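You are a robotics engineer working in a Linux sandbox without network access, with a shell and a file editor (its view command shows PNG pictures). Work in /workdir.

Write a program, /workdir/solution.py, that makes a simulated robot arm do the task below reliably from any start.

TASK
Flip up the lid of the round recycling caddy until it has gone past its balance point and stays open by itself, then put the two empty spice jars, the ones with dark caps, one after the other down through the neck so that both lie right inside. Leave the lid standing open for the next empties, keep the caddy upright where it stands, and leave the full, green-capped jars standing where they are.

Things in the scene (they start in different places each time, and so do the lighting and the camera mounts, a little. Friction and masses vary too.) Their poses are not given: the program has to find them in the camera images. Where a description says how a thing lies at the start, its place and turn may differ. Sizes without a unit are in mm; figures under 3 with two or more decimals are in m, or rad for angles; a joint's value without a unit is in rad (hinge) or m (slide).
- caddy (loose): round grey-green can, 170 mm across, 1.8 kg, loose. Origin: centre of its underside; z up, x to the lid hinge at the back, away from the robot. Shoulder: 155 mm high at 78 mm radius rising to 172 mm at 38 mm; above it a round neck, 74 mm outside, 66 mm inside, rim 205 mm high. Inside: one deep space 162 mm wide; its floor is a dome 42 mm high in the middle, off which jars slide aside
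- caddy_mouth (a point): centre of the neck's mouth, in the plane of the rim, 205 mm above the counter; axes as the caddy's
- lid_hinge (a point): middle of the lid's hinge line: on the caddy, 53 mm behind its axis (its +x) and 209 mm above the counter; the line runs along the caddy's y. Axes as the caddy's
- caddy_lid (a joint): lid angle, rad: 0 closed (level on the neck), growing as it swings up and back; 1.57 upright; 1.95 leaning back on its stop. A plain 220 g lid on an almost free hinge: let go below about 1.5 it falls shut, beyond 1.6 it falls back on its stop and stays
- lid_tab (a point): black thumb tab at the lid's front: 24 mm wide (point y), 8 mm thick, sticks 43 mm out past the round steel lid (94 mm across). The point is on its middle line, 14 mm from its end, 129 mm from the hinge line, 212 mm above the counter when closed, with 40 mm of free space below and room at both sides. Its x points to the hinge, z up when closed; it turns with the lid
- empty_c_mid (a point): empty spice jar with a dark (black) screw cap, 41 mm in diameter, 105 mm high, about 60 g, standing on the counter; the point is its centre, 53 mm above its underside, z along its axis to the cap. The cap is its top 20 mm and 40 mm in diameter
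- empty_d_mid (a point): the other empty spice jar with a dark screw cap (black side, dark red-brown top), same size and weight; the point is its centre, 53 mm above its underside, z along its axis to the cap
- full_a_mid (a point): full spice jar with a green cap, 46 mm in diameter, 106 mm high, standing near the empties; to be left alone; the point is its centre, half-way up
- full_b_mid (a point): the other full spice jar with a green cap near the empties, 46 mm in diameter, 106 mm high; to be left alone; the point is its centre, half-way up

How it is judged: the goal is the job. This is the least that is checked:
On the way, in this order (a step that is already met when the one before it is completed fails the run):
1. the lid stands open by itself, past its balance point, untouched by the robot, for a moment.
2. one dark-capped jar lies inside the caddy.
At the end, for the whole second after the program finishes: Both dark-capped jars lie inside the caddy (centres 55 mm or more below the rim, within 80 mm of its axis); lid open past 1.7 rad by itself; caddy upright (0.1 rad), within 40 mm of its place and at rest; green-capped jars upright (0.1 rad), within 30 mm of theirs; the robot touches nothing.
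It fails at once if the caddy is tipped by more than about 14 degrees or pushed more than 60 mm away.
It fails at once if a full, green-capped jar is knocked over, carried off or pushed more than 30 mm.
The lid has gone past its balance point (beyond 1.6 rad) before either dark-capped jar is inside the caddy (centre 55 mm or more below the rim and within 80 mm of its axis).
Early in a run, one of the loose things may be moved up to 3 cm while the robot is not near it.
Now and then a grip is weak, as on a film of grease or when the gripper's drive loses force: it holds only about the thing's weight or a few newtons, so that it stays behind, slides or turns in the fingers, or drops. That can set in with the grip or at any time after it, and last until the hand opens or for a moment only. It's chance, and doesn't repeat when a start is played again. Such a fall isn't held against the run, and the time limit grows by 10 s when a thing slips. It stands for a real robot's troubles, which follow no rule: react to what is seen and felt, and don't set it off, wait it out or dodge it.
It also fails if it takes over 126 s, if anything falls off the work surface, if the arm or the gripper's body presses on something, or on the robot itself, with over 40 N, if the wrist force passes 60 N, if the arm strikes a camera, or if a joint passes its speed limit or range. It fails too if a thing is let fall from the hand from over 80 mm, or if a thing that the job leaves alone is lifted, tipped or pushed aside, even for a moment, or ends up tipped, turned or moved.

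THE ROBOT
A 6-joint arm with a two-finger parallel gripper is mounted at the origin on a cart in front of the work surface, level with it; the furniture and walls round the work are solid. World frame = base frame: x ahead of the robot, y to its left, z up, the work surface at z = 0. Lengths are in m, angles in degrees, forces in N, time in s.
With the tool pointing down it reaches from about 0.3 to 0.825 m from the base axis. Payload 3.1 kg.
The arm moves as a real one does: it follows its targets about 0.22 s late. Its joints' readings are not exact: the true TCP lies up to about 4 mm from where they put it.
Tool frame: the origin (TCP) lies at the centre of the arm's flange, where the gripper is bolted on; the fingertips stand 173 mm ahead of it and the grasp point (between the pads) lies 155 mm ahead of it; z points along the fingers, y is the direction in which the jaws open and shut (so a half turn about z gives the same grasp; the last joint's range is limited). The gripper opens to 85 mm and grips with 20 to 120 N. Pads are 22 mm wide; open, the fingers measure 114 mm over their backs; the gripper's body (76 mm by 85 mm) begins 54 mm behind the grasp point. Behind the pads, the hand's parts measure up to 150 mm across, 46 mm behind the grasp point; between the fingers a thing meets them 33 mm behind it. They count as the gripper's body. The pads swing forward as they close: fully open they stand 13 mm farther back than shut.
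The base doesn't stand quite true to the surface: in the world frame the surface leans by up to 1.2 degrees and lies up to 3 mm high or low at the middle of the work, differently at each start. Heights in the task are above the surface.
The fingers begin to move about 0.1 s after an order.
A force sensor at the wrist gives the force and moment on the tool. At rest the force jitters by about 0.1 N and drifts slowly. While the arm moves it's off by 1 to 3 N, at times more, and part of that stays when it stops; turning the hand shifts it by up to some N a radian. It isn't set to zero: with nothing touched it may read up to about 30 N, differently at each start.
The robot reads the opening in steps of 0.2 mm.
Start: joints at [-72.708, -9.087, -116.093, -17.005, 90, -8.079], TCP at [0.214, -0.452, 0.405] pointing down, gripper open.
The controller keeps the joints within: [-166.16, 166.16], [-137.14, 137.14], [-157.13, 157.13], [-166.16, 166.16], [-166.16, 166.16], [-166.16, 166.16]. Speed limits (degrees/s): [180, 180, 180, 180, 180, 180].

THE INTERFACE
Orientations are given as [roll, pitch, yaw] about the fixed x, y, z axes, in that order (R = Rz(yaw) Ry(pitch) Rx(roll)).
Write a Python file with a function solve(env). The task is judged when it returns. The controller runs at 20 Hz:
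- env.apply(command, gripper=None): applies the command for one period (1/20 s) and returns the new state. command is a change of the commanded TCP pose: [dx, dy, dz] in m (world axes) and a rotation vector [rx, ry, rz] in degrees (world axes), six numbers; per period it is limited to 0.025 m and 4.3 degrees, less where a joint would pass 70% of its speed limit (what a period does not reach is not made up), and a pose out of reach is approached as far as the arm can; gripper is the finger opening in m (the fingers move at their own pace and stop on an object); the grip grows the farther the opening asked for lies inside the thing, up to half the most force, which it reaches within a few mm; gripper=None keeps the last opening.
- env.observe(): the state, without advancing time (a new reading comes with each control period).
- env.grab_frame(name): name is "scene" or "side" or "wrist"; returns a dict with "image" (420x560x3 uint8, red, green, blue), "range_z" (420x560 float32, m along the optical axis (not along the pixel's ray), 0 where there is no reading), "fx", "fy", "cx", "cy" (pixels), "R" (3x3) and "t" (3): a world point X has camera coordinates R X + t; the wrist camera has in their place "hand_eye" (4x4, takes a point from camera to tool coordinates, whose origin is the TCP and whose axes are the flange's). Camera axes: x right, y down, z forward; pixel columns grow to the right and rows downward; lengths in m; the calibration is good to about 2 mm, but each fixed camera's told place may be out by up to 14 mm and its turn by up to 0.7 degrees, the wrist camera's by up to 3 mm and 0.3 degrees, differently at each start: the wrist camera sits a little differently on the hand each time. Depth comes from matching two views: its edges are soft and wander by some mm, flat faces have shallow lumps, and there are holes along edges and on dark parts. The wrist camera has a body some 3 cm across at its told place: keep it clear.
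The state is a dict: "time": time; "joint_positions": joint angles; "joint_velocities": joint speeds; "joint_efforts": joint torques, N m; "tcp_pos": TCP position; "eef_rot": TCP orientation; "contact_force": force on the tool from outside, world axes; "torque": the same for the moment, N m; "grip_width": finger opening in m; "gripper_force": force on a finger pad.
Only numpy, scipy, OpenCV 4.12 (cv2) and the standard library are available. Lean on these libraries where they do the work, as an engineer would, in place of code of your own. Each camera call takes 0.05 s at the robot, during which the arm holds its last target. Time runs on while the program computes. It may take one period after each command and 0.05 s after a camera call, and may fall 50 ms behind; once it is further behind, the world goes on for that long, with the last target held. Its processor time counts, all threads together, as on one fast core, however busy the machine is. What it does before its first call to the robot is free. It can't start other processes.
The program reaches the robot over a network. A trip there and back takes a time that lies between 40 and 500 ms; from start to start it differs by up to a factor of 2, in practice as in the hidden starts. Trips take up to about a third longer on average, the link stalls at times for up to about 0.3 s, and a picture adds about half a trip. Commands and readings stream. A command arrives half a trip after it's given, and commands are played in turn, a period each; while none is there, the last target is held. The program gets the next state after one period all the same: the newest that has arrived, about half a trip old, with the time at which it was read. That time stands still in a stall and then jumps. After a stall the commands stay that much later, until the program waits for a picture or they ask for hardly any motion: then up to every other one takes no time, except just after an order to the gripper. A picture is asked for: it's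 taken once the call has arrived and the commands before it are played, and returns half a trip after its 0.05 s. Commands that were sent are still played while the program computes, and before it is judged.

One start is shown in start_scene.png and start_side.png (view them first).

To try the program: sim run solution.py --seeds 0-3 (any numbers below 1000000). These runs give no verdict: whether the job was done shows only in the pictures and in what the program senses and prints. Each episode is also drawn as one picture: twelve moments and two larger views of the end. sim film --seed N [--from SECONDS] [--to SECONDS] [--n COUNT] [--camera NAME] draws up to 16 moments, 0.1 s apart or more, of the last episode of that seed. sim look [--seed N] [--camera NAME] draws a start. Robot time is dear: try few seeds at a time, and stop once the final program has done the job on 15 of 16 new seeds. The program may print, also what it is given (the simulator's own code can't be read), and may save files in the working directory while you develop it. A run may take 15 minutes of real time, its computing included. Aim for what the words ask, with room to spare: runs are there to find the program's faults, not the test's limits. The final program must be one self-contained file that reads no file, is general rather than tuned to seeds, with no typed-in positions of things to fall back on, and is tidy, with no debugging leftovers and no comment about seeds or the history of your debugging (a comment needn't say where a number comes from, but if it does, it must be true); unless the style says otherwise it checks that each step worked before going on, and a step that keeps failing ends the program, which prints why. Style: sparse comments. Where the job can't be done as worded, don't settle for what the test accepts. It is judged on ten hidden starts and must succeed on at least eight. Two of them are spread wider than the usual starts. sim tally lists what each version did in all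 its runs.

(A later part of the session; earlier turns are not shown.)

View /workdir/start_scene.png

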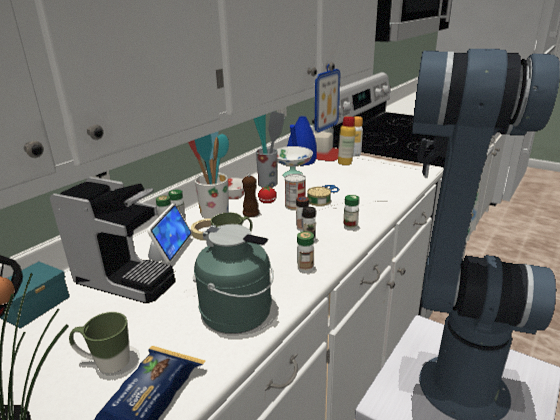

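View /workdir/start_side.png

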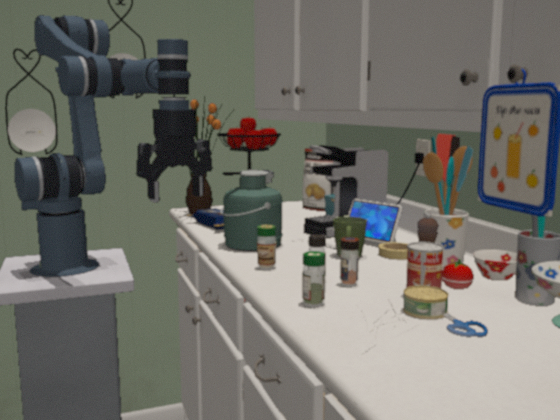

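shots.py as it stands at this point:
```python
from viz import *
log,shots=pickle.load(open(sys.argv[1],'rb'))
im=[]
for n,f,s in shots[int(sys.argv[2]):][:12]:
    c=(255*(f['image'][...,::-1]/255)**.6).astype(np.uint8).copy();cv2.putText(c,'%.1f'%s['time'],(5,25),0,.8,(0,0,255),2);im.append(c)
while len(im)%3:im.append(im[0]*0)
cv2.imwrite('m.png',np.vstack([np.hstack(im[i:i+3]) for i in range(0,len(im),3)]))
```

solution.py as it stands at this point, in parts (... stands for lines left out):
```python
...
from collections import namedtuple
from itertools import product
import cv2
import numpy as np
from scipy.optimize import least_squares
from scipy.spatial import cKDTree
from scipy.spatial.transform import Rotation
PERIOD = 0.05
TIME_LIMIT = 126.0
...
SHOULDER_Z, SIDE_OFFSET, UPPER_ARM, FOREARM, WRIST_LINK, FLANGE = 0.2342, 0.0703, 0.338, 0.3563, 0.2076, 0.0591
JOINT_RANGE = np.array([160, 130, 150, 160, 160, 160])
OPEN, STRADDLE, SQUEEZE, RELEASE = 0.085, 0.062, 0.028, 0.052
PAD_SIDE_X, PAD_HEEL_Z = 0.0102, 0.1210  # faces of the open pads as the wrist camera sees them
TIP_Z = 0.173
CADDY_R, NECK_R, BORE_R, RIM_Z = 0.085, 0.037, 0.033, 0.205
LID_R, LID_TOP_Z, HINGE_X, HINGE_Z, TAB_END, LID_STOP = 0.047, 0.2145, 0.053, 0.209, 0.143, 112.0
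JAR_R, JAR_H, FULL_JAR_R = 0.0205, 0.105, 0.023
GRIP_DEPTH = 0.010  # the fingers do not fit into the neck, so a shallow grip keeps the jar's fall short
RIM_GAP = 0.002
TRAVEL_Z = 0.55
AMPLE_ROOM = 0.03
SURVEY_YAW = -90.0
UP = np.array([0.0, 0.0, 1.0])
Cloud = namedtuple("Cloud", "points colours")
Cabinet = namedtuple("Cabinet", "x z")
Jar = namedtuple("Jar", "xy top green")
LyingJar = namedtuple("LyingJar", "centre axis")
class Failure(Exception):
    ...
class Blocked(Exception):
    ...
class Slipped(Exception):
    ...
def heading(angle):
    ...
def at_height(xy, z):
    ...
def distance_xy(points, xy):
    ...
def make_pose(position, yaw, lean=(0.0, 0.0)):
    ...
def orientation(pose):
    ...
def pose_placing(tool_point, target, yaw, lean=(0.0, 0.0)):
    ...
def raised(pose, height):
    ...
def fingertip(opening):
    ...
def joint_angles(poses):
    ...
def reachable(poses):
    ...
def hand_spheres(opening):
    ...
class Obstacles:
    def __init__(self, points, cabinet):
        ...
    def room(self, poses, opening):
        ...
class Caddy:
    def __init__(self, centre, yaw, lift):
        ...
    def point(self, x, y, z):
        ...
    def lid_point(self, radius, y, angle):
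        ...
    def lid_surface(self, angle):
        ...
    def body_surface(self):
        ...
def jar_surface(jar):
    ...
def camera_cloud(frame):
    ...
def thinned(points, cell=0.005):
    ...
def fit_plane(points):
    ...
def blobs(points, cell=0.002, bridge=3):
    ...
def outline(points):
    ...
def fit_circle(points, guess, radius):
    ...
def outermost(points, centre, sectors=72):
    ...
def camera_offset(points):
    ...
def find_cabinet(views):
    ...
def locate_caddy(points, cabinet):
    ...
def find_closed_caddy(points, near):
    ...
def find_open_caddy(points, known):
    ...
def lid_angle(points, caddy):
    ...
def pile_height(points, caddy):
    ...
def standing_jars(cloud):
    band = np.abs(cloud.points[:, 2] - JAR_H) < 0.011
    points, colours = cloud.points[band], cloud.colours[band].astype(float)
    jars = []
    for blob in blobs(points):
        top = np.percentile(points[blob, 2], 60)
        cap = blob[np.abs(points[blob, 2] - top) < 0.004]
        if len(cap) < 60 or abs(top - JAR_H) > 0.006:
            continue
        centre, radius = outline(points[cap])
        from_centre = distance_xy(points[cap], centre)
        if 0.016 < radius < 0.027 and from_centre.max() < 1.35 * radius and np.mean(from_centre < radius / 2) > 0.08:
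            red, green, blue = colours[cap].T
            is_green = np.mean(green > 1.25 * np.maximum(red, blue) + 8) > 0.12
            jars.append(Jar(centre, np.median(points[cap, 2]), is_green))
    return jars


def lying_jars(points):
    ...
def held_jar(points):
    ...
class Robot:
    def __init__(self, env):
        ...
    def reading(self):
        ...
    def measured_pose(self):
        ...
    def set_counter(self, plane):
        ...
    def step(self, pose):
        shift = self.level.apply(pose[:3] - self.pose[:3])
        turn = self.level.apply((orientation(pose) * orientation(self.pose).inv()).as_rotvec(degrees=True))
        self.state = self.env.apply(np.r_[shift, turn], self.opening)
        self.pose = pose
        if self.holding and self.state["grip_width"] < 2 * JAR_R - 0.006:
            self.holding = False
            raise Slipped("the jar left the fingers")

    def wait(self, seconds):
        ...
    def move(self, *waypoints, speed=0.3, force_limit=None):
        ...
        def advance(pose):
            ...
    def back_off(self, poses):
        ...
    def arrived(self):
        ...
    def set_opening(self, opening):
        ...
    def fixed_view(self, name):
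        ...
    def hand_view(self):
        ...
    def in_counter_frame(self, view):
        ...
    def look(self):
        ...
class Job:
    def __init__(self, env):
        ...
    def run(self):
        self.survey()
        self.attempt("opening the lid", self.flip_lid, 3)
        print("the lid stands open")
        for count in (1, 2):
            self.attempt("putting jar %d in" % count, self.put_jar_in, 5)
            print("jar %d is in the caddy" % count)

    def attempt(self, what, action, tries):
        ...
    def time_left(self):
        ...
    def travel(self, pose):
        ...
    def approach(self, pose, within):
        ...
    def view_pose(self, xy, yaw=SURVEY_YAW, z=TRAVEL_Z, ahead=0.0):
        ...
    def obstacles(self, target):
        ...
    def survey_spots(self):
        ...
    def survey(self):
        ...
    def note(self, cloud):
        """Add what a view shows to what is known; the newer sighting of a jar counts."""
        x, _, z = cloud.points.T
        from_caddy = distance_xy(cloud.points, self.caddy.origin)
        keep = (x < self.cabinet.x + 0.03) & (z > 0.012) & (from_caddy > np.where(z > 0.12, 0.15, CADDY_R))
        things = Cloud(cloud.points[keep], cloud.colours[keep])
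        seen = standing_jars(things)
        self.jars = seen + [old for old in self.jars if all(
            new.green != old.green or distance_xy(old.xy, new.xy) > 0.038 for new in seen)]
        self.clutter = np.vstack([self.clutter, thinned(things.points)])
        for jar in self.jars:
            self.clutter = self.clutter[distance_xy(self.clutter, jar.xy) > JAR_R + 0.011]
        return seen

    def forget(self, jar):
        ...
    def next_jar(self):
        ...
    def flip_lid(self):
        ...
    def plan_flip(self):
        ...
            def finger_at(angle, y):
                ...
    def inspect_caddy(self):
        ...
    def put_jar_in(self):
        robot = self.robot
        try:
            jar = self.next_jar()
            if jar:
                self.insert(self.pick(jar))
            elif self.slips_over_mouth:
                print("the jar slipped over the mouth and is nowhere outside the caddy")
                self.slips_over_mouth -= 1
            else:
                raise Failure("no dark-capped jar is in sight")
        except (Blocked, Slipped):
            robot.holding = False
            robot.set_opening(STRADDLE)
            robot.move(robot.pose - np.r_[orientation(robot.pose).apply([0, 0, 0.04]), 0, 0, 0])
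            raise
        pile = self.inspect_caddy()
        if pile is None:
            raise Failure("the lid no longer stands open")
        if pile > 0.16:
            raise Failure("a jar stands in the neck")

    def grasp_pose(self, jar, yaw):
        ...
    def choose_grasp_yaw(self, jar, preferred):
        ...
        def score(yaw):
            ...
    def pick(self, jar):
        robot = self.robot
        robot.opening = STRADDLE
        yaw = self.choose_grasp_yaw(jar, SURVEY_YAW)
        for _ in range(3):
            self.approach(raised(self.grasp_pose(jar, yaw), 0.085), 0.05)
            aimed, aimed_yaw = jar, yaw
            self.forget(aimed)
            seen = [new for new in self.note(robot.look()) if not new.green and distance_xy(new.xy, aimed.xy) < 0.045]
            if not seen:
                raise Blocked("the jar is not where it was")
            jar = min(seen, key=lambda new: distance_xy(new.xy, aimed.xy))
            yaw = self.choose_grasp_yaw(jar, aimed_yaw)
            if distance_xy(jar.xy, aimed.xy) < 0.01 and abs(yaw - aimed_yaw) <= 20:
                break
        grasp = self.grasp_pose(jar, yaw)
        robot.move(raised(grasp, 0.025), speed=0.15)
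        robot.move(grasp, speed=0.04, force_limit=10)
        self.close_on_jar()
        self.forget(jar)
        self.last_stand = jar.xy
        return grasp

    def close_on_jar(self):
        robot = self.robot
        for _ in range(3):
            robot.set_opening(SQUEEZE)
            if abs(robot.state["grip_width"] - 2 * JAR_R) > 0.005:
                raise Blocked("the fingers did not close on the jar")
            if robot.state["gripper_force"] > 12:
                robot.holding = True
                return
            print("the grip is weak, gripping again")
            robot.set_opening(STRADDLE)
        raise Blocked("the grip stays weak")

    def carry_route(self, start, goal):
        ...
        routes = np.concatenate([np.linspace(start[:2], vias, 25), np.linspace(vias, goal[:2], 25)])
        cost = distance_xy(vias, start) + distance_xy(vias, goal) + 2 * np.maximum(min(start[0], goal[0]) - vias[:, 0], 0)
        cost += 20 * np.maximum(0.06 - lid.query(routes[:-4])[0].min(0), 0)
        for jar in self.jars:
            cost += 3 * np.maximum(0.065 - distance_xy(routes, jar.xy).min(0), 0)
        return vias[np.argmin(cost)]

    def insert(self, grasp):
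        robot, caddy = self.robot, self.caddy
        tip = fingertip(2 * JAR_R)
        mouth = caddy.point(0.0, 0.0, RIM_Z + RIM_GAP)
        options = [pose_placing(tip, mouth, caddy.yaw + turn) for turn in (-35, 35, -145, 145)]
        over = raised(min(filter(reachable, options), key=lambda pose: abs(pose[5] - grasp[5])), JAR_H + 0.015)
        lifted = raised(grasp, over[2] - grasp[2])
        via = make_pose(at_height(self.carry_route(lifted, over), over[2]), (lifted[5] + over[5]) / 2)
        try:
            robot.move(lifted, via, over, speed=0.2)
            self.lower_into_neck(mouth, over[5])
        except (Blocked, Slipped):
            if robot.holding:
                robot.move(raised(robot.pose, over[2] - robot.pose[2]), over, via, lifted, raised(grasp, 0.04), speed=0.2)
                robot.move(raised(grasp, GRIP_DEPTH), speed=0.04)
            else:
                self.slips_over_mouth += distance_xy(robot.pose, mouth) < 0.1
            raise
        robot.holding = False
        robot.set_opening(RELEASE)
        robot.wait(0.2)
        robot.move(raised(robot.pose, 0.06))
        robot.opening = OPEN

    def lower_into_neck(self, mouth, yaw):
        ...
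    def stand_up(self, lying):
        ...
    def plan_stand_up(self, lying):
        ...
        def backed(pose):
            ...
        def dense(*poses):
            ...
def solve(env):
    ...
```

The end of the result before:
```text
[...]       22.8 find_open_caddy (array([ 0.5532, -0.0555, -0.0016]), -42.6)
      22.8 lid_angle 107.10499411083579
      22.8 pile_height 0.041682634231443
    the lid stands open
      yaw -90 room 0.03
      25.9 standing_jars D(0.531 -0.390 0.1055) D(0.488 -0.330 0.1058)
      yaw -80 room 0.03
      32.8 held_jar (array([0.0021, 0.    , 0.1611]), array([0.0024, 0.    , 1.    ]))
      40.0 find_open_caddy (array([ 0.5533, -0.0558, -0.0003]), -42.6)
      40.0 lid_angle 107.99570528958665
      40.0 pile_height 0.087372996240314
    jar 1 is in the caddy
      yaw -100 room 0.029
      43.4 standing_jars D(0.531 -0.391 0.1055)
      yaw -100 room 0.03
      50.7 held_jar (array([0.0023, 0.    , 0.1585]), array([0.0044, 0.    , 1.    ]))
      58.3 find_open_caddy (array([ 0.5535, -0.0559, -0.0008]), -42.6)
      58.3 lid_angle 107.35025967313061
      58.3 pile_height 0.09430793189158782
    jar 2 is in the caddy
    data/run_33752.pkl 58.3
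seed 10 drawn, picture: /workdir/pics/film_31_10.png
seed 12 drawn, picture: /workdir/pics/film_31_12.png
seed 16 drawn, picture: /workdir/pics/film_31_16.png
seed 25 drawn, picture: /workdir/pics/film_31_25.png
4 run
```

```bash
cd /workdir; cat > caps.py <<'E'
import pickle,glob,sys
from solution import *
np.set_printoptions(precision=3,suppress=True,linewidth=200)
for fn in sys.argv[1:]:
  log,shots=pickle.load(open(fn,'rb'));print(fn)
  r=Robot.__new__(Robot);r.level=Rotation.identity();r.counter_z=0;r.pose=np.r_[0,0,0,0,0,-60.];r.opening=.04;first=1
  for n,f,s in shots[3:]:
    if n!='wrist':continue
    p,c=camera_cloud(f);v=Cloud(p@f['hand_eye'][:3,:3].T+f['hand_eye'][:3,3],c);r.state=s
    if first:p=r.in_counter_frame(v).points;r.set_counter(fit_plane(p[np.abs(p[:,2])<.02][::10]));first=0
    cl=r.in_counter_frame(v)
    for j in standing_jars(cl):
      k=(distance_xy(cl.points,j.xy)<.03)&(abs(cl.points[:,2]-j.top)<.004);C=cl.colours[k].astype(float);R,G,B=C.T
      d=distance_xy(cl.points[k],j.xy);o=d>.7*d.max()
      print('%.0f'%s['time'],j.xy,j.green,'r %.1f'%(outline(cl.points[k])[1]*1e3),'rmax %.1f'%(1e3*cv2.minEnclosingCircle(np.float32(cl.points[k,:2]*1e3))[1]/1e3),np.median(C[o],0),'gr %.2f gb %.2f'%(np.median(G[o]/(R[o]+1)),np.median(G[o]/(B[o]+1))))
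E
python3 caps.py data/run_33636.pkl data/run_34045.pkl data/run_33752.pkl data/run_34144.pkl; python3 shots.py data/run_33636.pkl 3; python3 - <<'E'
import pickle
for fn,a,b in(('34045',26,33),('33636',28,32)):
  log,shots=pickle.load(open('data/run_%s.pkl'%fn,'rb'))
  for l in log[::3]:
    if a<l['time']<b:print(l['time'],l['tcp_pos'].round(3),round(l['grip_width'],4),round(l['gripper_force'],1),l['contact_force'].round(1))
E
```

View /workdir/m.png

```text
data/run_33636.pkl
5 [ 0.428 -0.307] True r 20.8 rmax 22.2 [29. 39. 31.] gr 1.36 gb 1.30
5 [ 0.552 -0.229] False r 20.9 rmax 22.2 [61. 79. 56.] gr 1.26 gb 1.38
5 [ 0.51  -0.269] False r 18.8 rmax 20.1 [41. 40. 39.] gr 0.98 gb 1.00
5 [ 0.448 -0.154] False r 19.4 rmax 21.6 [69. 45. 41.] gr 0.68 gb 1.07
6 [ 0.428 -0.307] True r 21.3 rmax 23.1 [29. 40. 30.] gr 1.36 gb 1.30
6 [ 0.552 -0.228] False r 21.5 rmax 22.7 [61. 79. 55.] gr 1.26 gb 1.38
6 [ 0.51  -0.269] False r 18.7 rmax 20.3 [41.  40.5 39. ] gr 0.98 gb 1.00
6 [ 0.448 -0.154] False r 19.2 rmax 20.5 [72. 46. 41.] gr 0.65 gb 1.09
7 [ 0.427 -0.306] True r 20.8 rmax 22.0 [42. 74. 45.] gr 1.72 gb 1.58
7 [ 0.551 -0.228] False r 20.6 rmax 21.6 [60. 77. 53.] gr 1.25 gb 1.42
7 [ 0.51  -0.268] False r 18.5 rmax 19.2 [45. 45. 44.] gr 0.98 gb 1.02
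7 [ 0.448 -0.153] False r 18.8 rmax 20.2 [51.  39.5 37. ] gr 0.77 gb 1.03
9 [ 0.448 -0.152] False r 19.1 rmax 20.3 [83. 51. 44.] gr 0.63 gb 1.14
27 [ 0.55  -0.228] True r 22.2 rmax 23.4 [64. 89. 53.] gr 1.37 gb 1.65
27 [ 0.447 -0.154] False r 19.4 rmax 20.3 [56. 45. 41.] gr 0.75 gb 1.07
35 [ 0.551 -0.23 ] False r 21.9 rmax 22.9 [45.  51.5 43. ] gr 1.19 gb 1.28
35 [ 0.511 -0.271] False r 19.1 rmax 20.0 [42. 42. 40.] gr 0.96 gb 1.02
54 [ 0.428 -0.307] True r 21.6 rmax 22.3 [41. 76. 46.] gr 1.80 gb 1.63
54 [ 0.511 -0.27 ] False r 19.8 rmax 21.0 [37. 38. 37.] gr 0.98 gb 1.00
54 [ 0.446 -0.154] False r 18.9 rmax 20.2 [72. 42. 35.] gr 0.61 gb 1.14
data/run_34045.pkl
4 [ 0.475 -0.359] True r 20.8 rmax 21.9 [30. 74. 38.] gr 2.32 gb 1.85
4 [ 0.586 -0.216] True r 21.4 rmax 22.9 [56. 80. 48.] gr 1.40 gb 1.62
4 [ 0.555 -0.413] False r 18.6 rmax 19.5 [31. 30. 28.] gr 0.93 gb 1.01
4 [ 0.494 -0.191] False r 18.5 rmax 19.3 [75. 36. 25.] gr 0.51 gb 1.32
6 [ 0.586 -0.216] True r 20.7 rmax 21.7 [40. 53. 35.] gr 1.36 gb 1.58
6 [ 0.474 -0.351] True r 17.5 rmax 22.0 [30. 75. 38.] gr 2.32 gb 1.86
6 [ 0.493 -0.189] False r 18.5 rmax 20.0 [74. 36. 25.] gr 0.52 gb 1.31
8 [ 0.492 -0.186] False r 17.8 rmax 20.1 [84. 41. 28.] gr 0.50 gb 1.39
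25 [ 0.584 -0.216] True r 21.8 rmax 23.3 [63. 89. 55.] gr 1.40 gb 1.61
25 [ 0.492 -0.19 ] False r 19.3 rmax 20.0 [54. 33. 25.] gr 0.54 gb 1.28
44 [ 0.553 -0.414] False r 19.5 rmax 20.3 [24. 23. 22.] gr 0.93 gb 1.00
data/run_33752.pkl
4 [ 0.62  -0.359] True r 21.0 rmax 22.0 [59. 81. 48.] gr 1.35 gb 1.65
4 [ 0.587 -0.212] True r 21.2 rmax 22.7 [30. 72. 36.] gr 2.20 gb 1.87
4 [ 0.534 -0.39 ] False r 18.6 rmax 19.8 [78. 39. 26.] gr 0.50 gb 1.40
4 [ 0.491 -0.329] False r 18.7 rmax 20.1 [31. 29. 27.] gr 0.91 gb 1.06
5 [ 0.621 -0.359] True r 21.1 rmax 22.3 [59. 81. 48.] gr 1.35 gb 1.65
5 [ 0.587 -0.211] True r 21.2 rmax 22.8 [30. 72. 36.] gr 2.22 gb 1.89
5 [ 0.535 -0.39 ] False r 18.8 rmax 19.9 [78. 39. 27.] gr 0.50 gb 1.39
5 [ 0.49  -0.329] False r 18.8 rmax 20.2 [31.5 30.  27. ] gr 0.92 gb 1.05
7 [ 0.62 -0.36] True r 21.1 rmax 22.2 [68. 92. 55.] gr 1.34 gb 1.64
7 [ 0.587 -0.213] True r 21.3 rmax 22.4 [35. 82. 42.] gr 2.24 gb 1.89
7 [ 0.533 -0.391] False r 18.5 rmax 19.6 [88. 44. 30.] gr 0.49 gb 1.40
7 [ 0.491 -0.331] False r 18.5 rmax 20.1 [35. 33. 30.] gr 0.91 gb 1.06
8 [ 0.622 -0.358] True r 21.0 rmax 22.1 [68. 92. 55.] gr 1.35 gb 1.64
8 [ 0.534 -0.389] False r 18.3 rmax 19.3 [89. 44. 30.] gr 0.49 gb 1.41
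8 [ 0.589 -0.212] True r 20.8 rmax 21.6 [36. 83. 43.] gr 2.22 gb 1.88
8 [ 0.492 -0.329] False r 18.6 rmax 19.6 [35.  33.5 30. ] gr 0.92 gb 1.06
9 [ 0.587 -0.212] True r 21.0 rmax 22.0 [39. 90. 47.] gr 2.23 gb 1.89
9 [ 0.491 -0.324] False r 16.3 rmax 19.7 [37. 36. 33.] gr 0.92 gb 1.06
26 [ 0.533 -0.389] False r 19.4 rmax 20.2 [78. 40. 28.] gr 0.52 gb 1.35
26 [ 0.49  -0.328] False r 19.5 rmax 20.5 [36. 33. 31.] gr 0.92 gb 1.06
43 [ 0.533 -0.389] False r 19.3 rmax 20.2 [70. 36. 25.] gr 0.51 gb 1.36
data/run_34144.pkl
5 [ 0.606 -0.367] True r 21.1 rmax 22.2 [51. 70. 41.] gr 1.34 gb 1.66
5 [ 0.625 -0.16 ] True r 21.0 rmax 22.3 [25. 60. 30.] gr 2.23 gb 1.90
5 [ 0.499 -0.371] False r 18.6 rmax 19.8 [27. 26. 23.] gr 0.90 gb 1.06
5 [ 0.418 -0.186] False r 18.2 rmax 20.1 [39. 21. 16.] gr 0.58 gb 1.14
7 [ 0.606 -0.365] True r 21.0 rmax 22.0 [60. 80. 48.] gr 1.33 gb 1.67
7 [ 0.625 -0.159] True r 21.3 rmax 22.9 [27. 66. 31.] gr 2.18 gb 1.88
7 [ 0.499 -0.37 ] False r 18.6 rmax 19.7 [31. 29. 26.] gr 0.92 gb 1.06
7 [ 0.418 -0.186] False r 18.6 rmax 20.1 [75.5 37.  25. ] gr 0.51 gb 1.35
9 [ 0.624 -0.159] True r 21.5 rmax 22.4 [34. 79. 40.] gr 2.22 gb 1.91
9 [ 0.418 -0.186] False r 18.7 rmax 19.9 [85. 42. 29.] gr 0.51 gb 1.38
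13 [ 0.414 -0.184] False r 19.1 rmax 20.4 [85. 43. 29.] gr 0.52 gb 1.36
26 [ 0.416 -0.186] False r 19.4 rmax 20.4 [81. 40. 28.] gr 0.53 gb 1.32
45 [ 0.607 -0.366] True r 22.3 rmax 23.4 [53. 73. 42.] gr 1.35 gb 1.67
45 [ 0.499 -0.37 ] False r 19.6 rmax 20.3 [26. 25. 23.] gr 0.91 gb 1.05
26.0167 [ 0.486 -0.185  0.307] 0.0621 0.0 [ 1.7  6.8 -1.8]
26.175 [ 0.486 -0.186  0.297] 0.0621 0.0 [ 2.4  6.7 -1.4]
26.325 [ 0.486 -0.187  0.294] 0.0621 0.0 [ 1.8  6.3 -1.1]
26.475 [ 0.485 -0.188  0.291] 0.0621 0.0 [ 1.8  6.5 -1.3]
26.6167 [ 0.485 -0.188  0.286] 0.0621 0.0 [ 1.7  6.7 -0.7]
26.775 [ 0.486 -0.188  0.281] 0.0621 0.0 [ 1.8  7.  -1.3]
26.9083 [ 0.486 -0.188  0.276] 0.0621 0.0 [ 1.9  6.  -0.9]
27.075 [ 0.486 -0.188  0.271] 0.0621 0.0 [ 1.5  6.9 -1.8]
27.2167 [ 0.486 -0.188  0.269] 0.0621 0.0 [ 1.6  7.1 -1.6]
27.375 [ 0.486 -0.188  0.268] 0.0621 0.0 [ 2.   6.9 -1.6]
27.5167 [ 0.486 -0.188  0.268] 0.0621 0.0 [ 2.1  6.7 -1.7]
27.675 [ 0.486 -0.188  0.268] 0.0425 0.0 [ 1.9  6.9 -1.6]
27.8083 [ 0.486 -0.188  0.268] 0.0378 60.4 [ 1.7  6.3 -0.3]
27.95 [ 0.486 -0.188  0.268] 0.0378 60.4 [1.7 6.9 0.2]
28.125 [ 0.486 -0.188  0.268] 0.0378 60.4 [1.8 6.6 0.9]
28.275 [ 0.486 -0.188  0.268] 0.0378 60.4 [1.6 6.6 0.4]
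28.425 [ 0.485 -0.187  0.269] 0.0378 60.2 [ 2.3  6.7 -1.2]
28.575 [ 0.484 -0.187  0.283] 0.0378 60.2 [ 1.6  5.8 -2.2]
28.725 [ 0.484 -0.187  0.308] 0.0378 60.2 [ 1.9  6.8 -2.9]
28.85 [ 0.484 -0.187  0.332] 0.0378 60.2 [ 1.6  6.7 -1.4]
29.0167 [ 0.484 -0.187  0.364] 0.0378 60.2 [ 2.   6.5 -1.8]
29.1667 [ 0.484 -0.187  0.394] 0.0378 60.2 [ 0.9  6.6 -2.2]
29.3167 [ 0.484 -0.187  0.423] 0.0378 60.2 [ 2.8  6.9 -2.1]
29.4667 [ 0.483 -0.187  0.452] 0.0378 60.2 [ 0.7  6.5 -2.3]
29.625 [ 0.482 -0.181  0.476] 0.0378 60.2 [ 2.   5.6 -1.9]
29.7667 [ 0.483 -0.162  0.487] 0.0378 60.2 [ 1.4  5.8 -2. ]
29.925 [ 0.485 -0.133  0.495] 0.0378 60.2 [ 2.1  5.6 -2. ]
30.0667 [ 0.487 -0.106  0.499] 0.0378 60.2 [ 1.9  6.5 -2.6]
30.2167 [ 0.489 -0.077  0.499] 0.0378 60.2 [ 1.8  6.4 -2.4]
30.375 [ 0.49  -0.046  0.499] 0.0378 60.2 [ 1.2  5.5 -2. ]
30.525 [ 0.492 -0.016  0.499] 0.0378 60.2 [ 1.3  6.4 -2.2]
30.675 [0.492 0.014 0.499] 0.0378 60.2 [ 1.5  6.3 -2.1]
30.825 [0.493 0.043 0.496] 0.0378 60.2 [ 1.7  7.8 -3.2]
30.975 [0.494 0.073 0.495] 0.0378 60.2 [ 1.3  6.  -3. ]
31.125 [0.497 0.101 0.495] 0.0378 60.2 [ 1.   6.9 -1.5]
31.2583 [0.504 0.124 0.496] 0.0378 60.2 [ 2.5  7.4 -1.8]
31.4167 [0.523 0.138 0.496] 0.0378 60.2 [ 1.9  6.3 -1.3]
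31.575 [0.542 0.143 0.496] 0.0393 19.9 [ 1.3  5.8 -1.7]
31.7 [0.55  0.144 0.497] 0.0386 22.8 [ 1.4  6.1 -2. ]
32.2167 [0.557 0.141 0.497] 0.0365 60.0 [ 1.6  6.4 -1.7]
32.375 [0.557 0.141 0.497] 0.0365 60.0 [ 1.6  6.  -2.2]
32.5167 [0.557 0.142 0.497] 0.0365 60.0 [ 1.8  6.  -2.4]
32.5833 [0.557 0.142 0.498] 0.0365 60.0 [ 1.9  6.5 -2.7]
32.8167 [0.557 0.143 0.496] 0.0365 60.0 [ 2.   5.9 -2. ]
32.95 [0.557 0.143 0.491] 0.0365 60.0 [ 1.4  6.4 -2.3]
28.0417 [ 0.447 -0.153  0.3  ] 0.0621 0.0 [ 0.9 -0.   2.8]
28.1667 [ 0.447 -0.154  0.296] 0.0621 0.0 [ 0.9 -0.2  2.7]
28.3333 [ 0.447 -0.155  0.293] 0.0621 0.0 [ 1.1 -0.4  3.9]
28.4833 [ 0.446 -0.155  0.289] 0.0621 0.0 [ 0.4 -0.3  3.3]
28.6417 [ 0.446 -0.155  0.283] 0.0621 0.0 [ 0.6 -0.5  3.2]
28.775 [ 0.446 -0.155  0.278] 0.0621 0.0 [ 0.9 -0.4  3.4]
28.9417 [ 0.446 -0.155  0.273] 0.0621 0.0 [ 1.1 -0.5  3. ]
29.1 [ 0.446 -0.155  0.271] 0.0621 0.0 [ 1.2 -0.3  3.3]
29.2417 [ 0.446 -0.155  0.27 ] 0.0621 0.0 [ 1.  -0.2  3.1]
29.4 [ 0.446 -0.155  0.27 ] 0.0621 0.0 [ 0.9 -0.3  3.3]
29.55 [ 0.446 -0.155  0.27 ] 0.0538 0.0 [ 0.7 -0.5  3. ]
29.6833 [ 0.447 -0.155  0.27 ] 0.038 60.1 [ 1.2 -0.8  4.6]
29.8417 [ 0.447 -0.155  0.27 ] 0.038 60.2 [ 1.1 -0.5  5.8]
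29.9917 [ 0.446 -0.155  0.27 ] 0.0401 3.6 [ 1.  -0.7  3.3]
30.1417 [ 0.446 -0.155  0.27 ] 0.0401 2.9 [ 0.7 -0.5  3.1]
30.2917 [ 0.446 -0.155  0.27 ] 0.0401 3.0 [ 1.2 -1.2  3.7]
30.4167 [ 0.445 -0.154  0.27 ] 0.0404 1.9 [-0.2  0.   2. ]
30.5833 [ 0.445 -0.155  0.291] 0.0293 0.0 [ 1.1 -1.4  3.3]
30.7333 [ 0.446 -0.155  0.317] 0.028 0.0 [ 0.3 -0.4  2.9]
30.8833 [ 0.446 -0.155  0.346] 0.028 0.0 [ 0.1 -0.8  3.7]
31.0333 [ 0.446 -0.155  0.367] 0.0412 0.0 [ 1.4 -0.3  3.6]
31.1917 [ 0.446 -0.155  0.376] 0.0618 0.0 [ 0.7 -0.2  3.5]
31.35 [ 0.446 -0.155  0.38 ] 0.0621 0.0 [ 0.8 -0.2  3.4]
31.4917 [ 0.446 -0.155  0.382] 0.0621 0.0 [ 1.1 -0.6  3. ]
31.6167 [ 0.446 -0.155  0.383] 0.0621 0.0 [ 0.9 -0.2  3.3]
31.7917 [ 0.446 -0.155  0.393] 0.0621 0.0 [ 1.1 -0.8  2.3]
31.9417 [ 0.447 -0.155  0.41 ] 0.0621 0.0 [ 1.1 -0.7  3.6]
```

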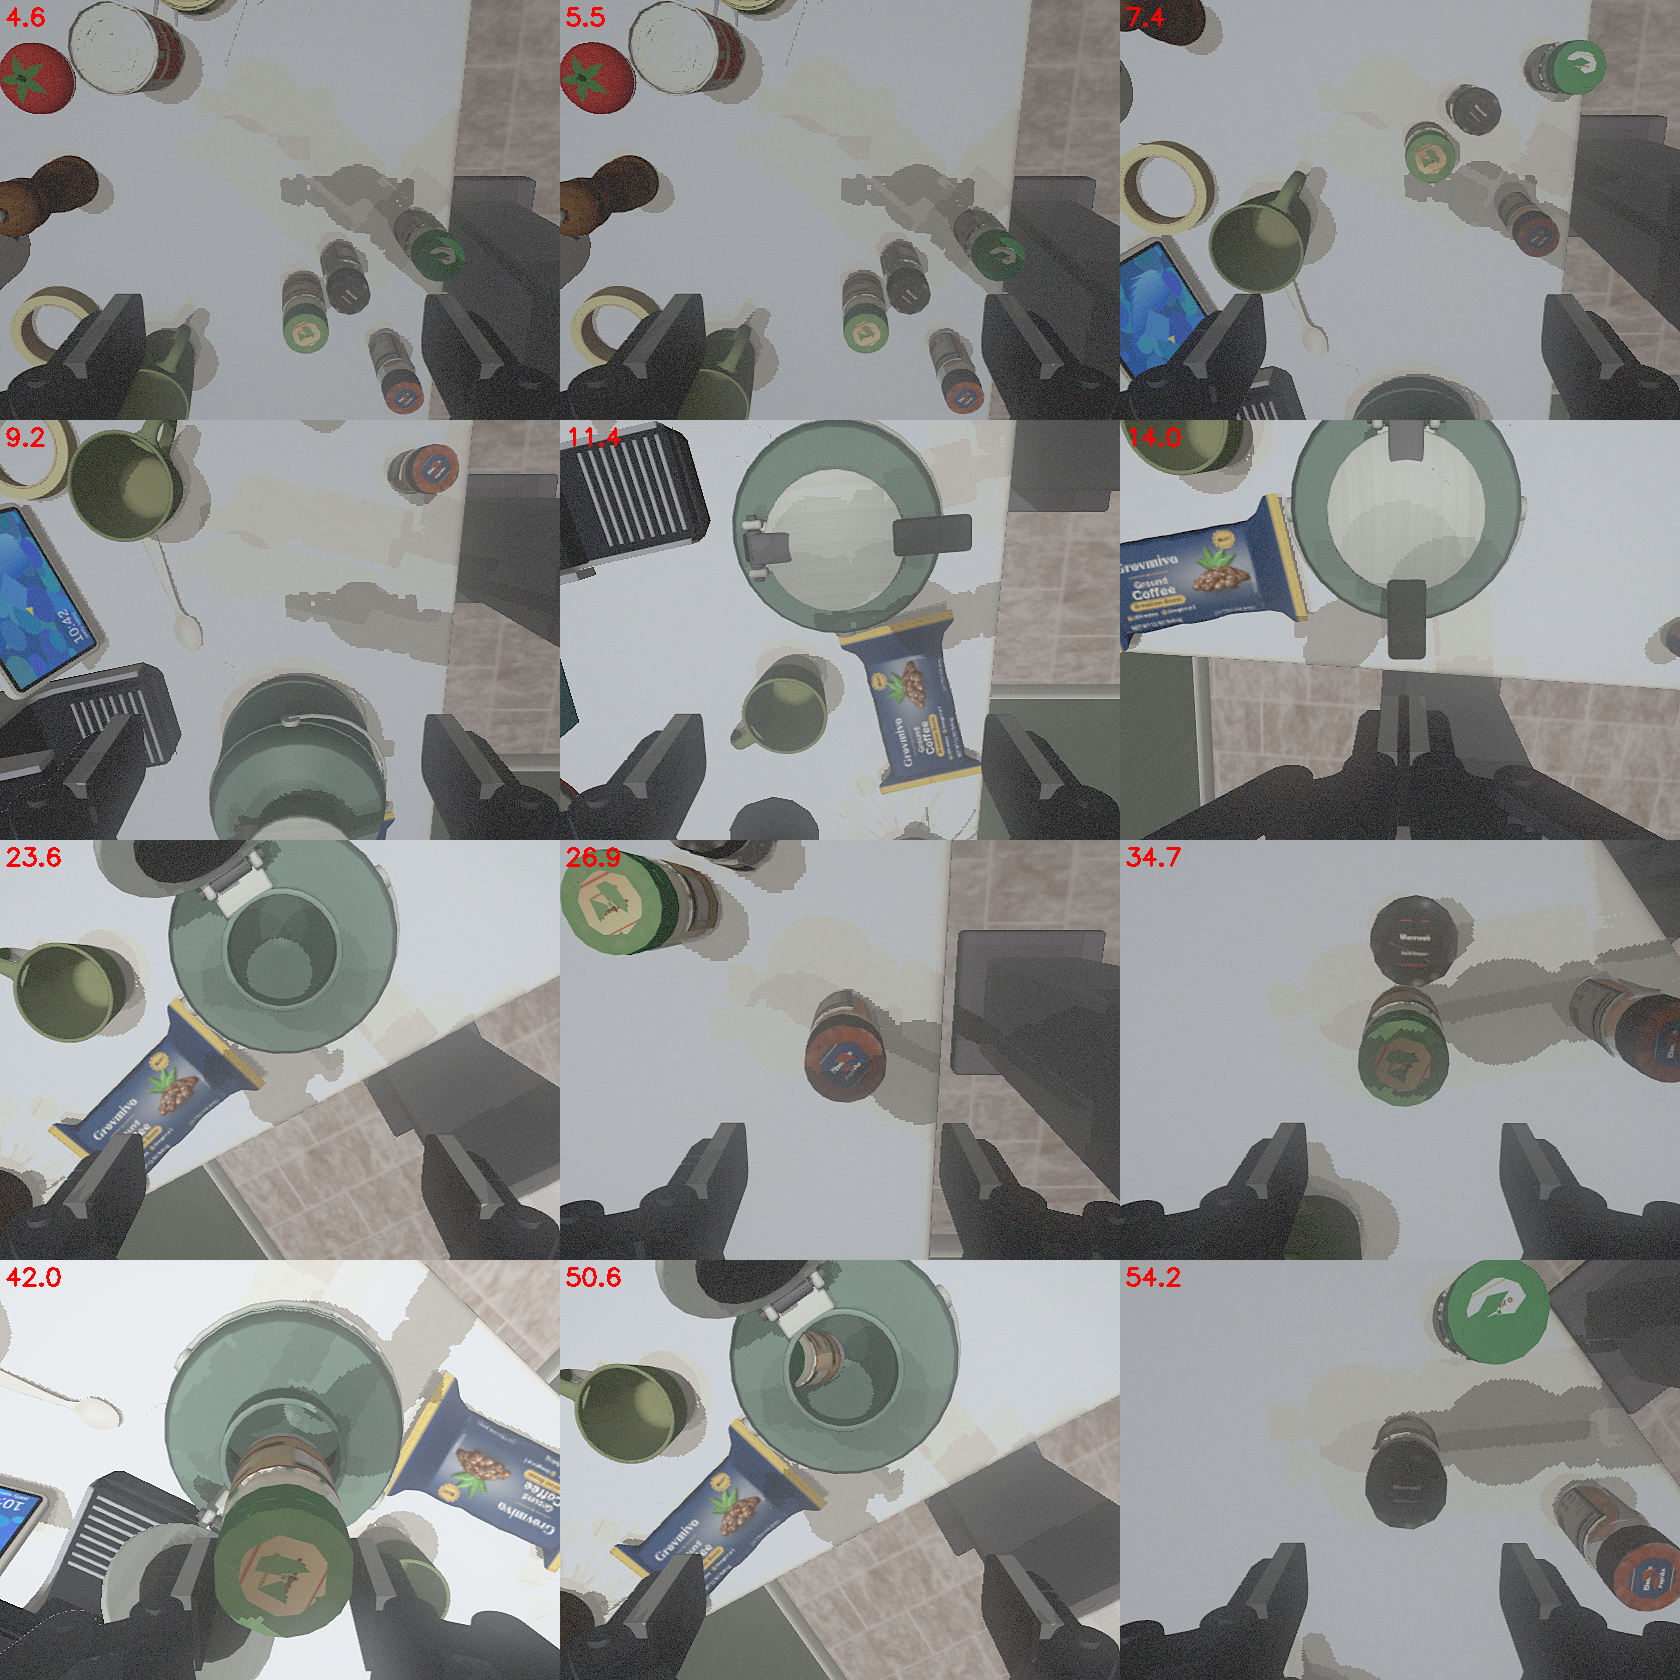

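```bash
cd /workdir; python3 - <<'E'
s=open('solution.py').read()
def rep(a,b):
    global s
    assert s.count(a)==1,a
    s=s.replace(a,b)
rep('''            red, green, blue = colours[cap].T
            is_green = np.mean(green > 1.25 * np.maximum(red, blue) + 8) > 0.12
''','''            red, green, blue = np.median(colours[cap[from_centre > 0.7 * radius]], axis=0)  # labels cover the middle
            is_green = green > 1.07 * max(red, blue) + 0.5 or radius > 0.0213
''')
rep('''all(
            new.green != old.green or distance_xy(old.xy, new.xy) > 0.038 for new in seen)]''','''all(distance_xy(old.xy, new.xy) > 0.036 for new in seen)]''')
rep('''< 2 * JAR_R - 0.006:''','''< SQUEEZE + 0.003:''')
rep('''            if abs(robot.state["grip_width"] - 2 * JAR_R) > 0.005:
                raise Blocked("the fingers did not close on the jar")
''','''            if not SQUEEZE + 0.005 < robot.state["grip_width"] < 2 * JAR_R + 0.0015:
                raise Blocked("the fingers did not close on an empty jar")
''')
rep("self.insert(self.pick(jar))","self.insert(*self.pick(jar))")
rep("        return grasp\n","        return jar, grasp\n")
rep("def insert(self, grasp):","def insert(self, jar, grasp):")
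rep('''            else:
                self.slips_over_mouth += distance_xy(robot.pose, mouth) < 0.1
''','''            if distance_xy(robot.reading()[0], grasp) < 0.02 or robot.holding:
                self.jars.append(jar)
            elif distance_xy(robot.pose, mouth) < 0.1:
                self.slips_over_mouth += 1
''')
rep("self.put_jar_in, 5)","self.put_jar_in, 6)")
open('solution.py','w').write(s)
E
cat > drop.py <<'E'

_apply=Rec.apply
def ap(s,c,g=None):
    st=s.e.observe()
    if not hasattr(s,'n') and g==SQUEEZE and st['tcp_pos'][2]>.47 and abs(c[0])+abs(c[1])>.005: s.n=4;print('  forced drop',st['tcp_pos'])
    if getattr(s,'n',0)>0: s.n-=1;g=.05
    return _apply(s,c,g)
Rec.apply=ap
E
cat solution.py hooks.py drop.py > devdrop.py; sim run devdrop.py --seeds 16,13
```

```text
seed 16: ran (58.02 s, 0.52 s of it while the program computed)
  peaks (forces smoothed over 0.04 s; joint_speed as a share of its limit): {'wrist_N': 5.09, 'joint_speed': 0.39}
  printed:
      0.7 find_cabinet [0.7259 0.3405]
      4.6 camera_offset [0.0014 0.001  0.0014]
      5.5 standing_jars G(0.427 -0.308 0.1055) G(0.551 -0.230 0.1051) D(0.509 -0.271 0.1050) D(0.447 -0.155 0.1049)
      7.4 standing_jars G(0.426 -0.307 0.1045) G(0.550 -0.229 0.1041) D(0.510 -0.270 0.1041) D(0.448 -0.155 0.1039)
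      9.3 standing_jars D(0.447 -0.153 0.1028)
      11.4 find_closed_caddy (array([ 0.5608,  0.1556, -0.0038]), 4.5)
      11.4 standing_jars 
      14.0 find_closed_caddy (array([ 0.5598,  0.1539, -0.0039]), 4.4)
      flip [  0.5055  -0.0183   0.2863   3.8181 -49.854    4.3794]
      23.6 find_open_caddy (array([ 0.5601,  0.1556, -0.0052]), 4.4)
      23.6 lid_angle 106.919335709328
      23.6 pile_height 0.042538908031029415
    the lid stands open
      yaw -90 room 0.03
      26.9 standing_jars G(0.549 -0.229 0.1019) D(0.446 -0.155 0.1018)
      yaw -90 room 0.03
      forced drop [ 0.4485 -0.1531  0.4712]
    putting jar 1 in: the jar left the fingers
      yaw -130 room 0.03
      36.4 standing_jars G(0.427 -0.307 0.1028) G(0.550 -0.228 0.1029) D(0.510 -0.269 0.1027)
      yaw -130 room 0.03
      44.1 held_jar (array([0.003 , 0.    , 0.1587]), array([0.0217, 0.    , 0.9998]))
      52.8 find_open_caddy (array([ 0.5601,  0.1564, -0.005 ]), 4.4)
      52.8 lid_angle 106.55684170934872
      52.8 pile_height 0.09897877415332412
    jar 1 is in the caddy
      55.1 standing_jars 
      55.1 lying_jars [LyingJar(centre=array([ 0.5682, -0.0482,  0.0175]), axis=12.648694038391113)]
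      56.5 standing_jars 
      56.5 lying_jars [LyingJar(centre=array([ 0.5672, -0.048 ,  0.0174]), axis=14.57004165649414)]
    stopped: a jar has fallen where the hand cannot take it
    data/run_33636.pkl 56.6
seed 13: ran (73.86 s, 0.57 s of it while the program computed)
  peaks (forces smoothed over 0.04 s; joint_speed as a share of its limit): {'wrist_N': 5.16, 'joint_speed': 0.4}
  printed:
      0.9 find_cabinet [0.726 0.346]
      3.8 camera_offset [ 0.0001 -0.0011  0.0008]
      4.7 standing_jars G(0.484 -0.373 0.1055) G(0.438 -0.216 0.1058) D(0.588 -0.434 0.1052) D(0.592 -0.161 0.1052)
      6.5 standing_jars G(0.484 -0.371 0.1052) G(0.437 -0.216 0.1055) D(0.591 -0.160 0.1050)
      8.3 standing_jars G(0.437 -0.215 0.1052) D(0.590 -0.160 0.1045)
      10.4 find_closed_caddy (array([ 0.5252,  0.0432, -0.0006]), -8.1)
      10.4 standing_jars 
      12.8 find_closed_caddy (array([0.5262, 0.042 , 0.    ]), -8.1)
      flip [  0.436   -0.1144   0.2902  -7.0301 -49.5033  -8.0827]
      22.8 find_open_caddy (array([ 0.5257,  0.0439, -0.0017]), -8.1)
      22.8 lid_angle 106.70836947799617
      22.8 pile_height 0.042192986665037985
    the lid stands open
      yaw -90 room 0.03
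      25.9 standing_jars D(0.591 -0.158 0.1028)
      yaw -90 room 0.03
      forced drop [ 0.5944 -0.1581  0.4707]
    putting jar 1 in: the jar left the fingers
      yaw -90 room 0.03
      36.4 standing_jars D(0.590 -0.433 0.1047)
      yaw -90 room 0.03
    the grip is weak, gripping again
      46.0 held_jar (array([0.0021, 0.    , 0.1592]), array([0.0026, 0.    , 1.    ]))
      53.7 find_open_caddy (array([ 0.5263,  0.0431, -0.0012]), -8.1)
      53.7 lid_angle 106.80566416632198
      53.7 pile_height 0.08605518929439215
    jar 1 is in the caddy
      56.0 standing_jars G(0.438 -0.214 0.1050) D(0.548 -0.074 0.1047)
      56.0 lying_jars []
      yaw -90 room 0.008
      58.3 standing_jars D(0.547 -0.077 0.1037)
      yaw -90 room 0.01
      64.7 held_jar (array([-0.0013,  0.    ,  0.1589]), array([-0.0059,  0.    ,  1.    ]))
      72.3 find_open_caddy (array([ 0.5265,  0.0434, -0.0012]), -8.1)
      72.3 lid_angle 106.7109790932323
      72.3 pile_height 0.09672815048984842
    jar 2 is in the caddy
    data/run_33030.pkl 72.3
seed 13 drawn, picture: /workdir/pics/film_33_13.png
seed 16 drawn, picture: /workdir/pics/film_33_16.png
2 run
```

View /workdir/pics/film_33_16.png

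```bash
cd /workdir; cat > rp.py <<'E'
import pickle,sys,time
import solution as S
from solution import *
np.set_printoptions(precision=3,suppress=True,linewidth=200)
def build(fn,cad):
  log,shots=pickle.load(open(fn,'rb'))
  class E:
    def apply(s,*a):return log[0]
    def grab_frame(s,n):return shots[n=='side'][1]
  j=Job(E());r=j.robot;first=1;j.caddy=cad
  for n,f,s in shots[2:]:
    p,c=camera_cloud(f);v=Cloud(p@f['hand_eye'][:3,:3].T+f['hand_eye'][:3,3],c);r.state=s
    if first:r.camera_shift=camera_offset(v.points);p=r.in_counter_frame(v).points;r.set_counter(fit_plane(p[np.abs(p[:,2])<.02][::10]));first=0
    if s['grip_width']>.08 and abs(s['eef_rot'][2]+90)<3: cl=r.in_counter_frame(Cloud(v.points+r.camera_shift,c));j.note(cl)
  return j,cl
if __name__=='__main__':
  j,cl=build('data/run_33636.pkl',Caddy((.5601,.1564),4.4,-.005));L=lying_jars(cl.points)[0]
  o=j.clutter-L.centre;j.clutter=j.clutter[(abs(o@heading(L.axis))>.0605)|(abs(o@heading(L.axis+90))>.0285)]
  ob=j.obstacles(L.centre);print(ob.tree.query(at_height(L.centre,.03)),len(j.clutter));print(j.clutter[distance_xy(j.clutter,L.centre)<.06])
  rm=Obstacles.room
  def room(s,p,o):r=rm(s,p,o);print(round(r,3),p[0].round(2),np.abs(joint_angles(p)).max(0).round());return r
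  Obstacles.room=room
  j.last_stand=np.array([.51,-.269]);j.plan_stand_up(L)
E
python3 rp.py 2>&1 | head -90
```

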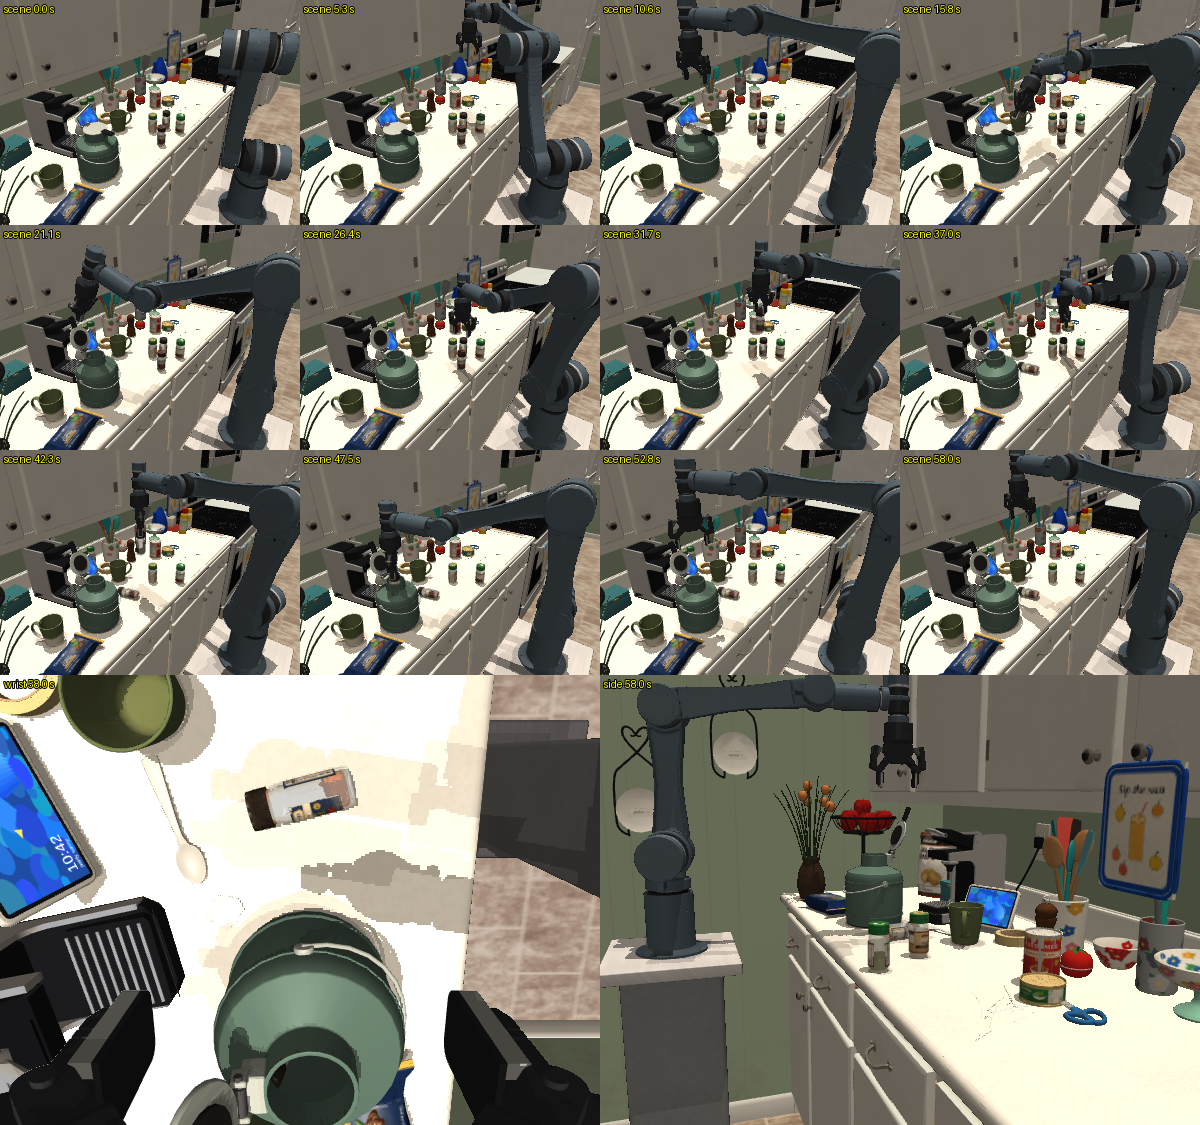

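```text
(0.11620846368221874, 2901) 9840
[]
-inf [ 0.74 -0.    0.41 43.55 11.32 14.57] [ 19.  nan  nan  nan 113.  27.]
-0.111 [ 0.7  -0.01  0.44 29.04  7.55 14.57] [ 22.  41. 128. 133. 121.  27.]
-inf [ 0.77  0.01  0.37 58.07 15.09 14.57] [ 16.  nan  nan  nan 105.  27.]
-inf [   0.74   -0.      0.41   43.55   11.32 -165.43] [ 19.  nan  nan  nan 113. 166.]
-inf [   0.7    -0.01    0.44   29.04    7.55 -165.43] [ 22.  41. 128. 133. 121. 162.]
-inf [   0.77    0.01    0.37   58.07   15.09 -165.43] [ 16.  nan  nan  nan 105. 171.]
-inf [   0.4    -0.09    0.41  -43.55  -11.32 -165.43] [ 27.  62. 147. 139. 118. 164.]
-inf [   0.44   -0.08    0.44  -29.04   -7.55 -165.43] [ 22.  50. 142. 113. 107. 169.]
-inf [   0.36   -0.1     0.37  -58.07  -15.09 -165.43] [ 32.  78. 148. 162. 129. 160.]
-0.097 [  0.4   -0.09   0.41 -43.55 -11.32  14.57] [ 27.  62. 147. 139. 118.  32.]
-0.083 [  0.44  -0.08   0.44 -29.04  -7.55  14.57] [ 22.  50. 142. 113. 107.  33.]
-inf [  0.36  -0.1    0.37 -58.07 -15.09  14.57] [ 32.  78. 148. 162. 129.  31.]
-inf [ 0.68 -0.02  0.28 58.07 15.09 14.57] [ 6. nan nan nan 74. 11.]
-inf [ 0.68 -0.02  0.28 58.07 15.09 14.57] [13. nan nan nan 92. 11.]
-inf [ 0.68 -0.02  0.28 58.07 15.09 14.57] [ 6. nan nan nan 72. 25.]
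-inf [ 0.68 -0.02  0.28 58.07 15.09 14.57] [ 22.  nan  nan  nan 112.  13.]
-0.103 [ 0.68 -0.02  0.28 58.07 15.09 14.57] [10. 50. 97. 64. 72. 52.]
-inf [ 0.68 -0.02  0.28 58.07 15.09 14.57] [ 30.  nan  nan  nan 131.  30.]
-0.094 [ 0.68 -0.02  0.28 58.07 15.09 14.57] [ 12.  50. 124.  86.  72. 105.]
-0.083 [ 0.68 -0.02  0.28 58.07 15.09 14.57] [ 37.  50. 128.  64. 150.  87.]
-inf [ 0.68 -0.02  0.28 58.07 15.09 14.57] [  6.  66. 137. 154.  72. 166.]
Traceback (most recent call last):
  File "/workdir/rp.py", line 23, in <module>
    j.last_stand=np.array([.51,-.269]);j.plan_stand_up(L)
                                       ~~~~~~~~~~~~~~~^^^
  File "/workdir/solution.py", line 881, in plan_stand_up
    raise Failure("a jar has fallen where the hand cannot take it")
solution.Failure: a jar has fallen where the hand cannot take it
```

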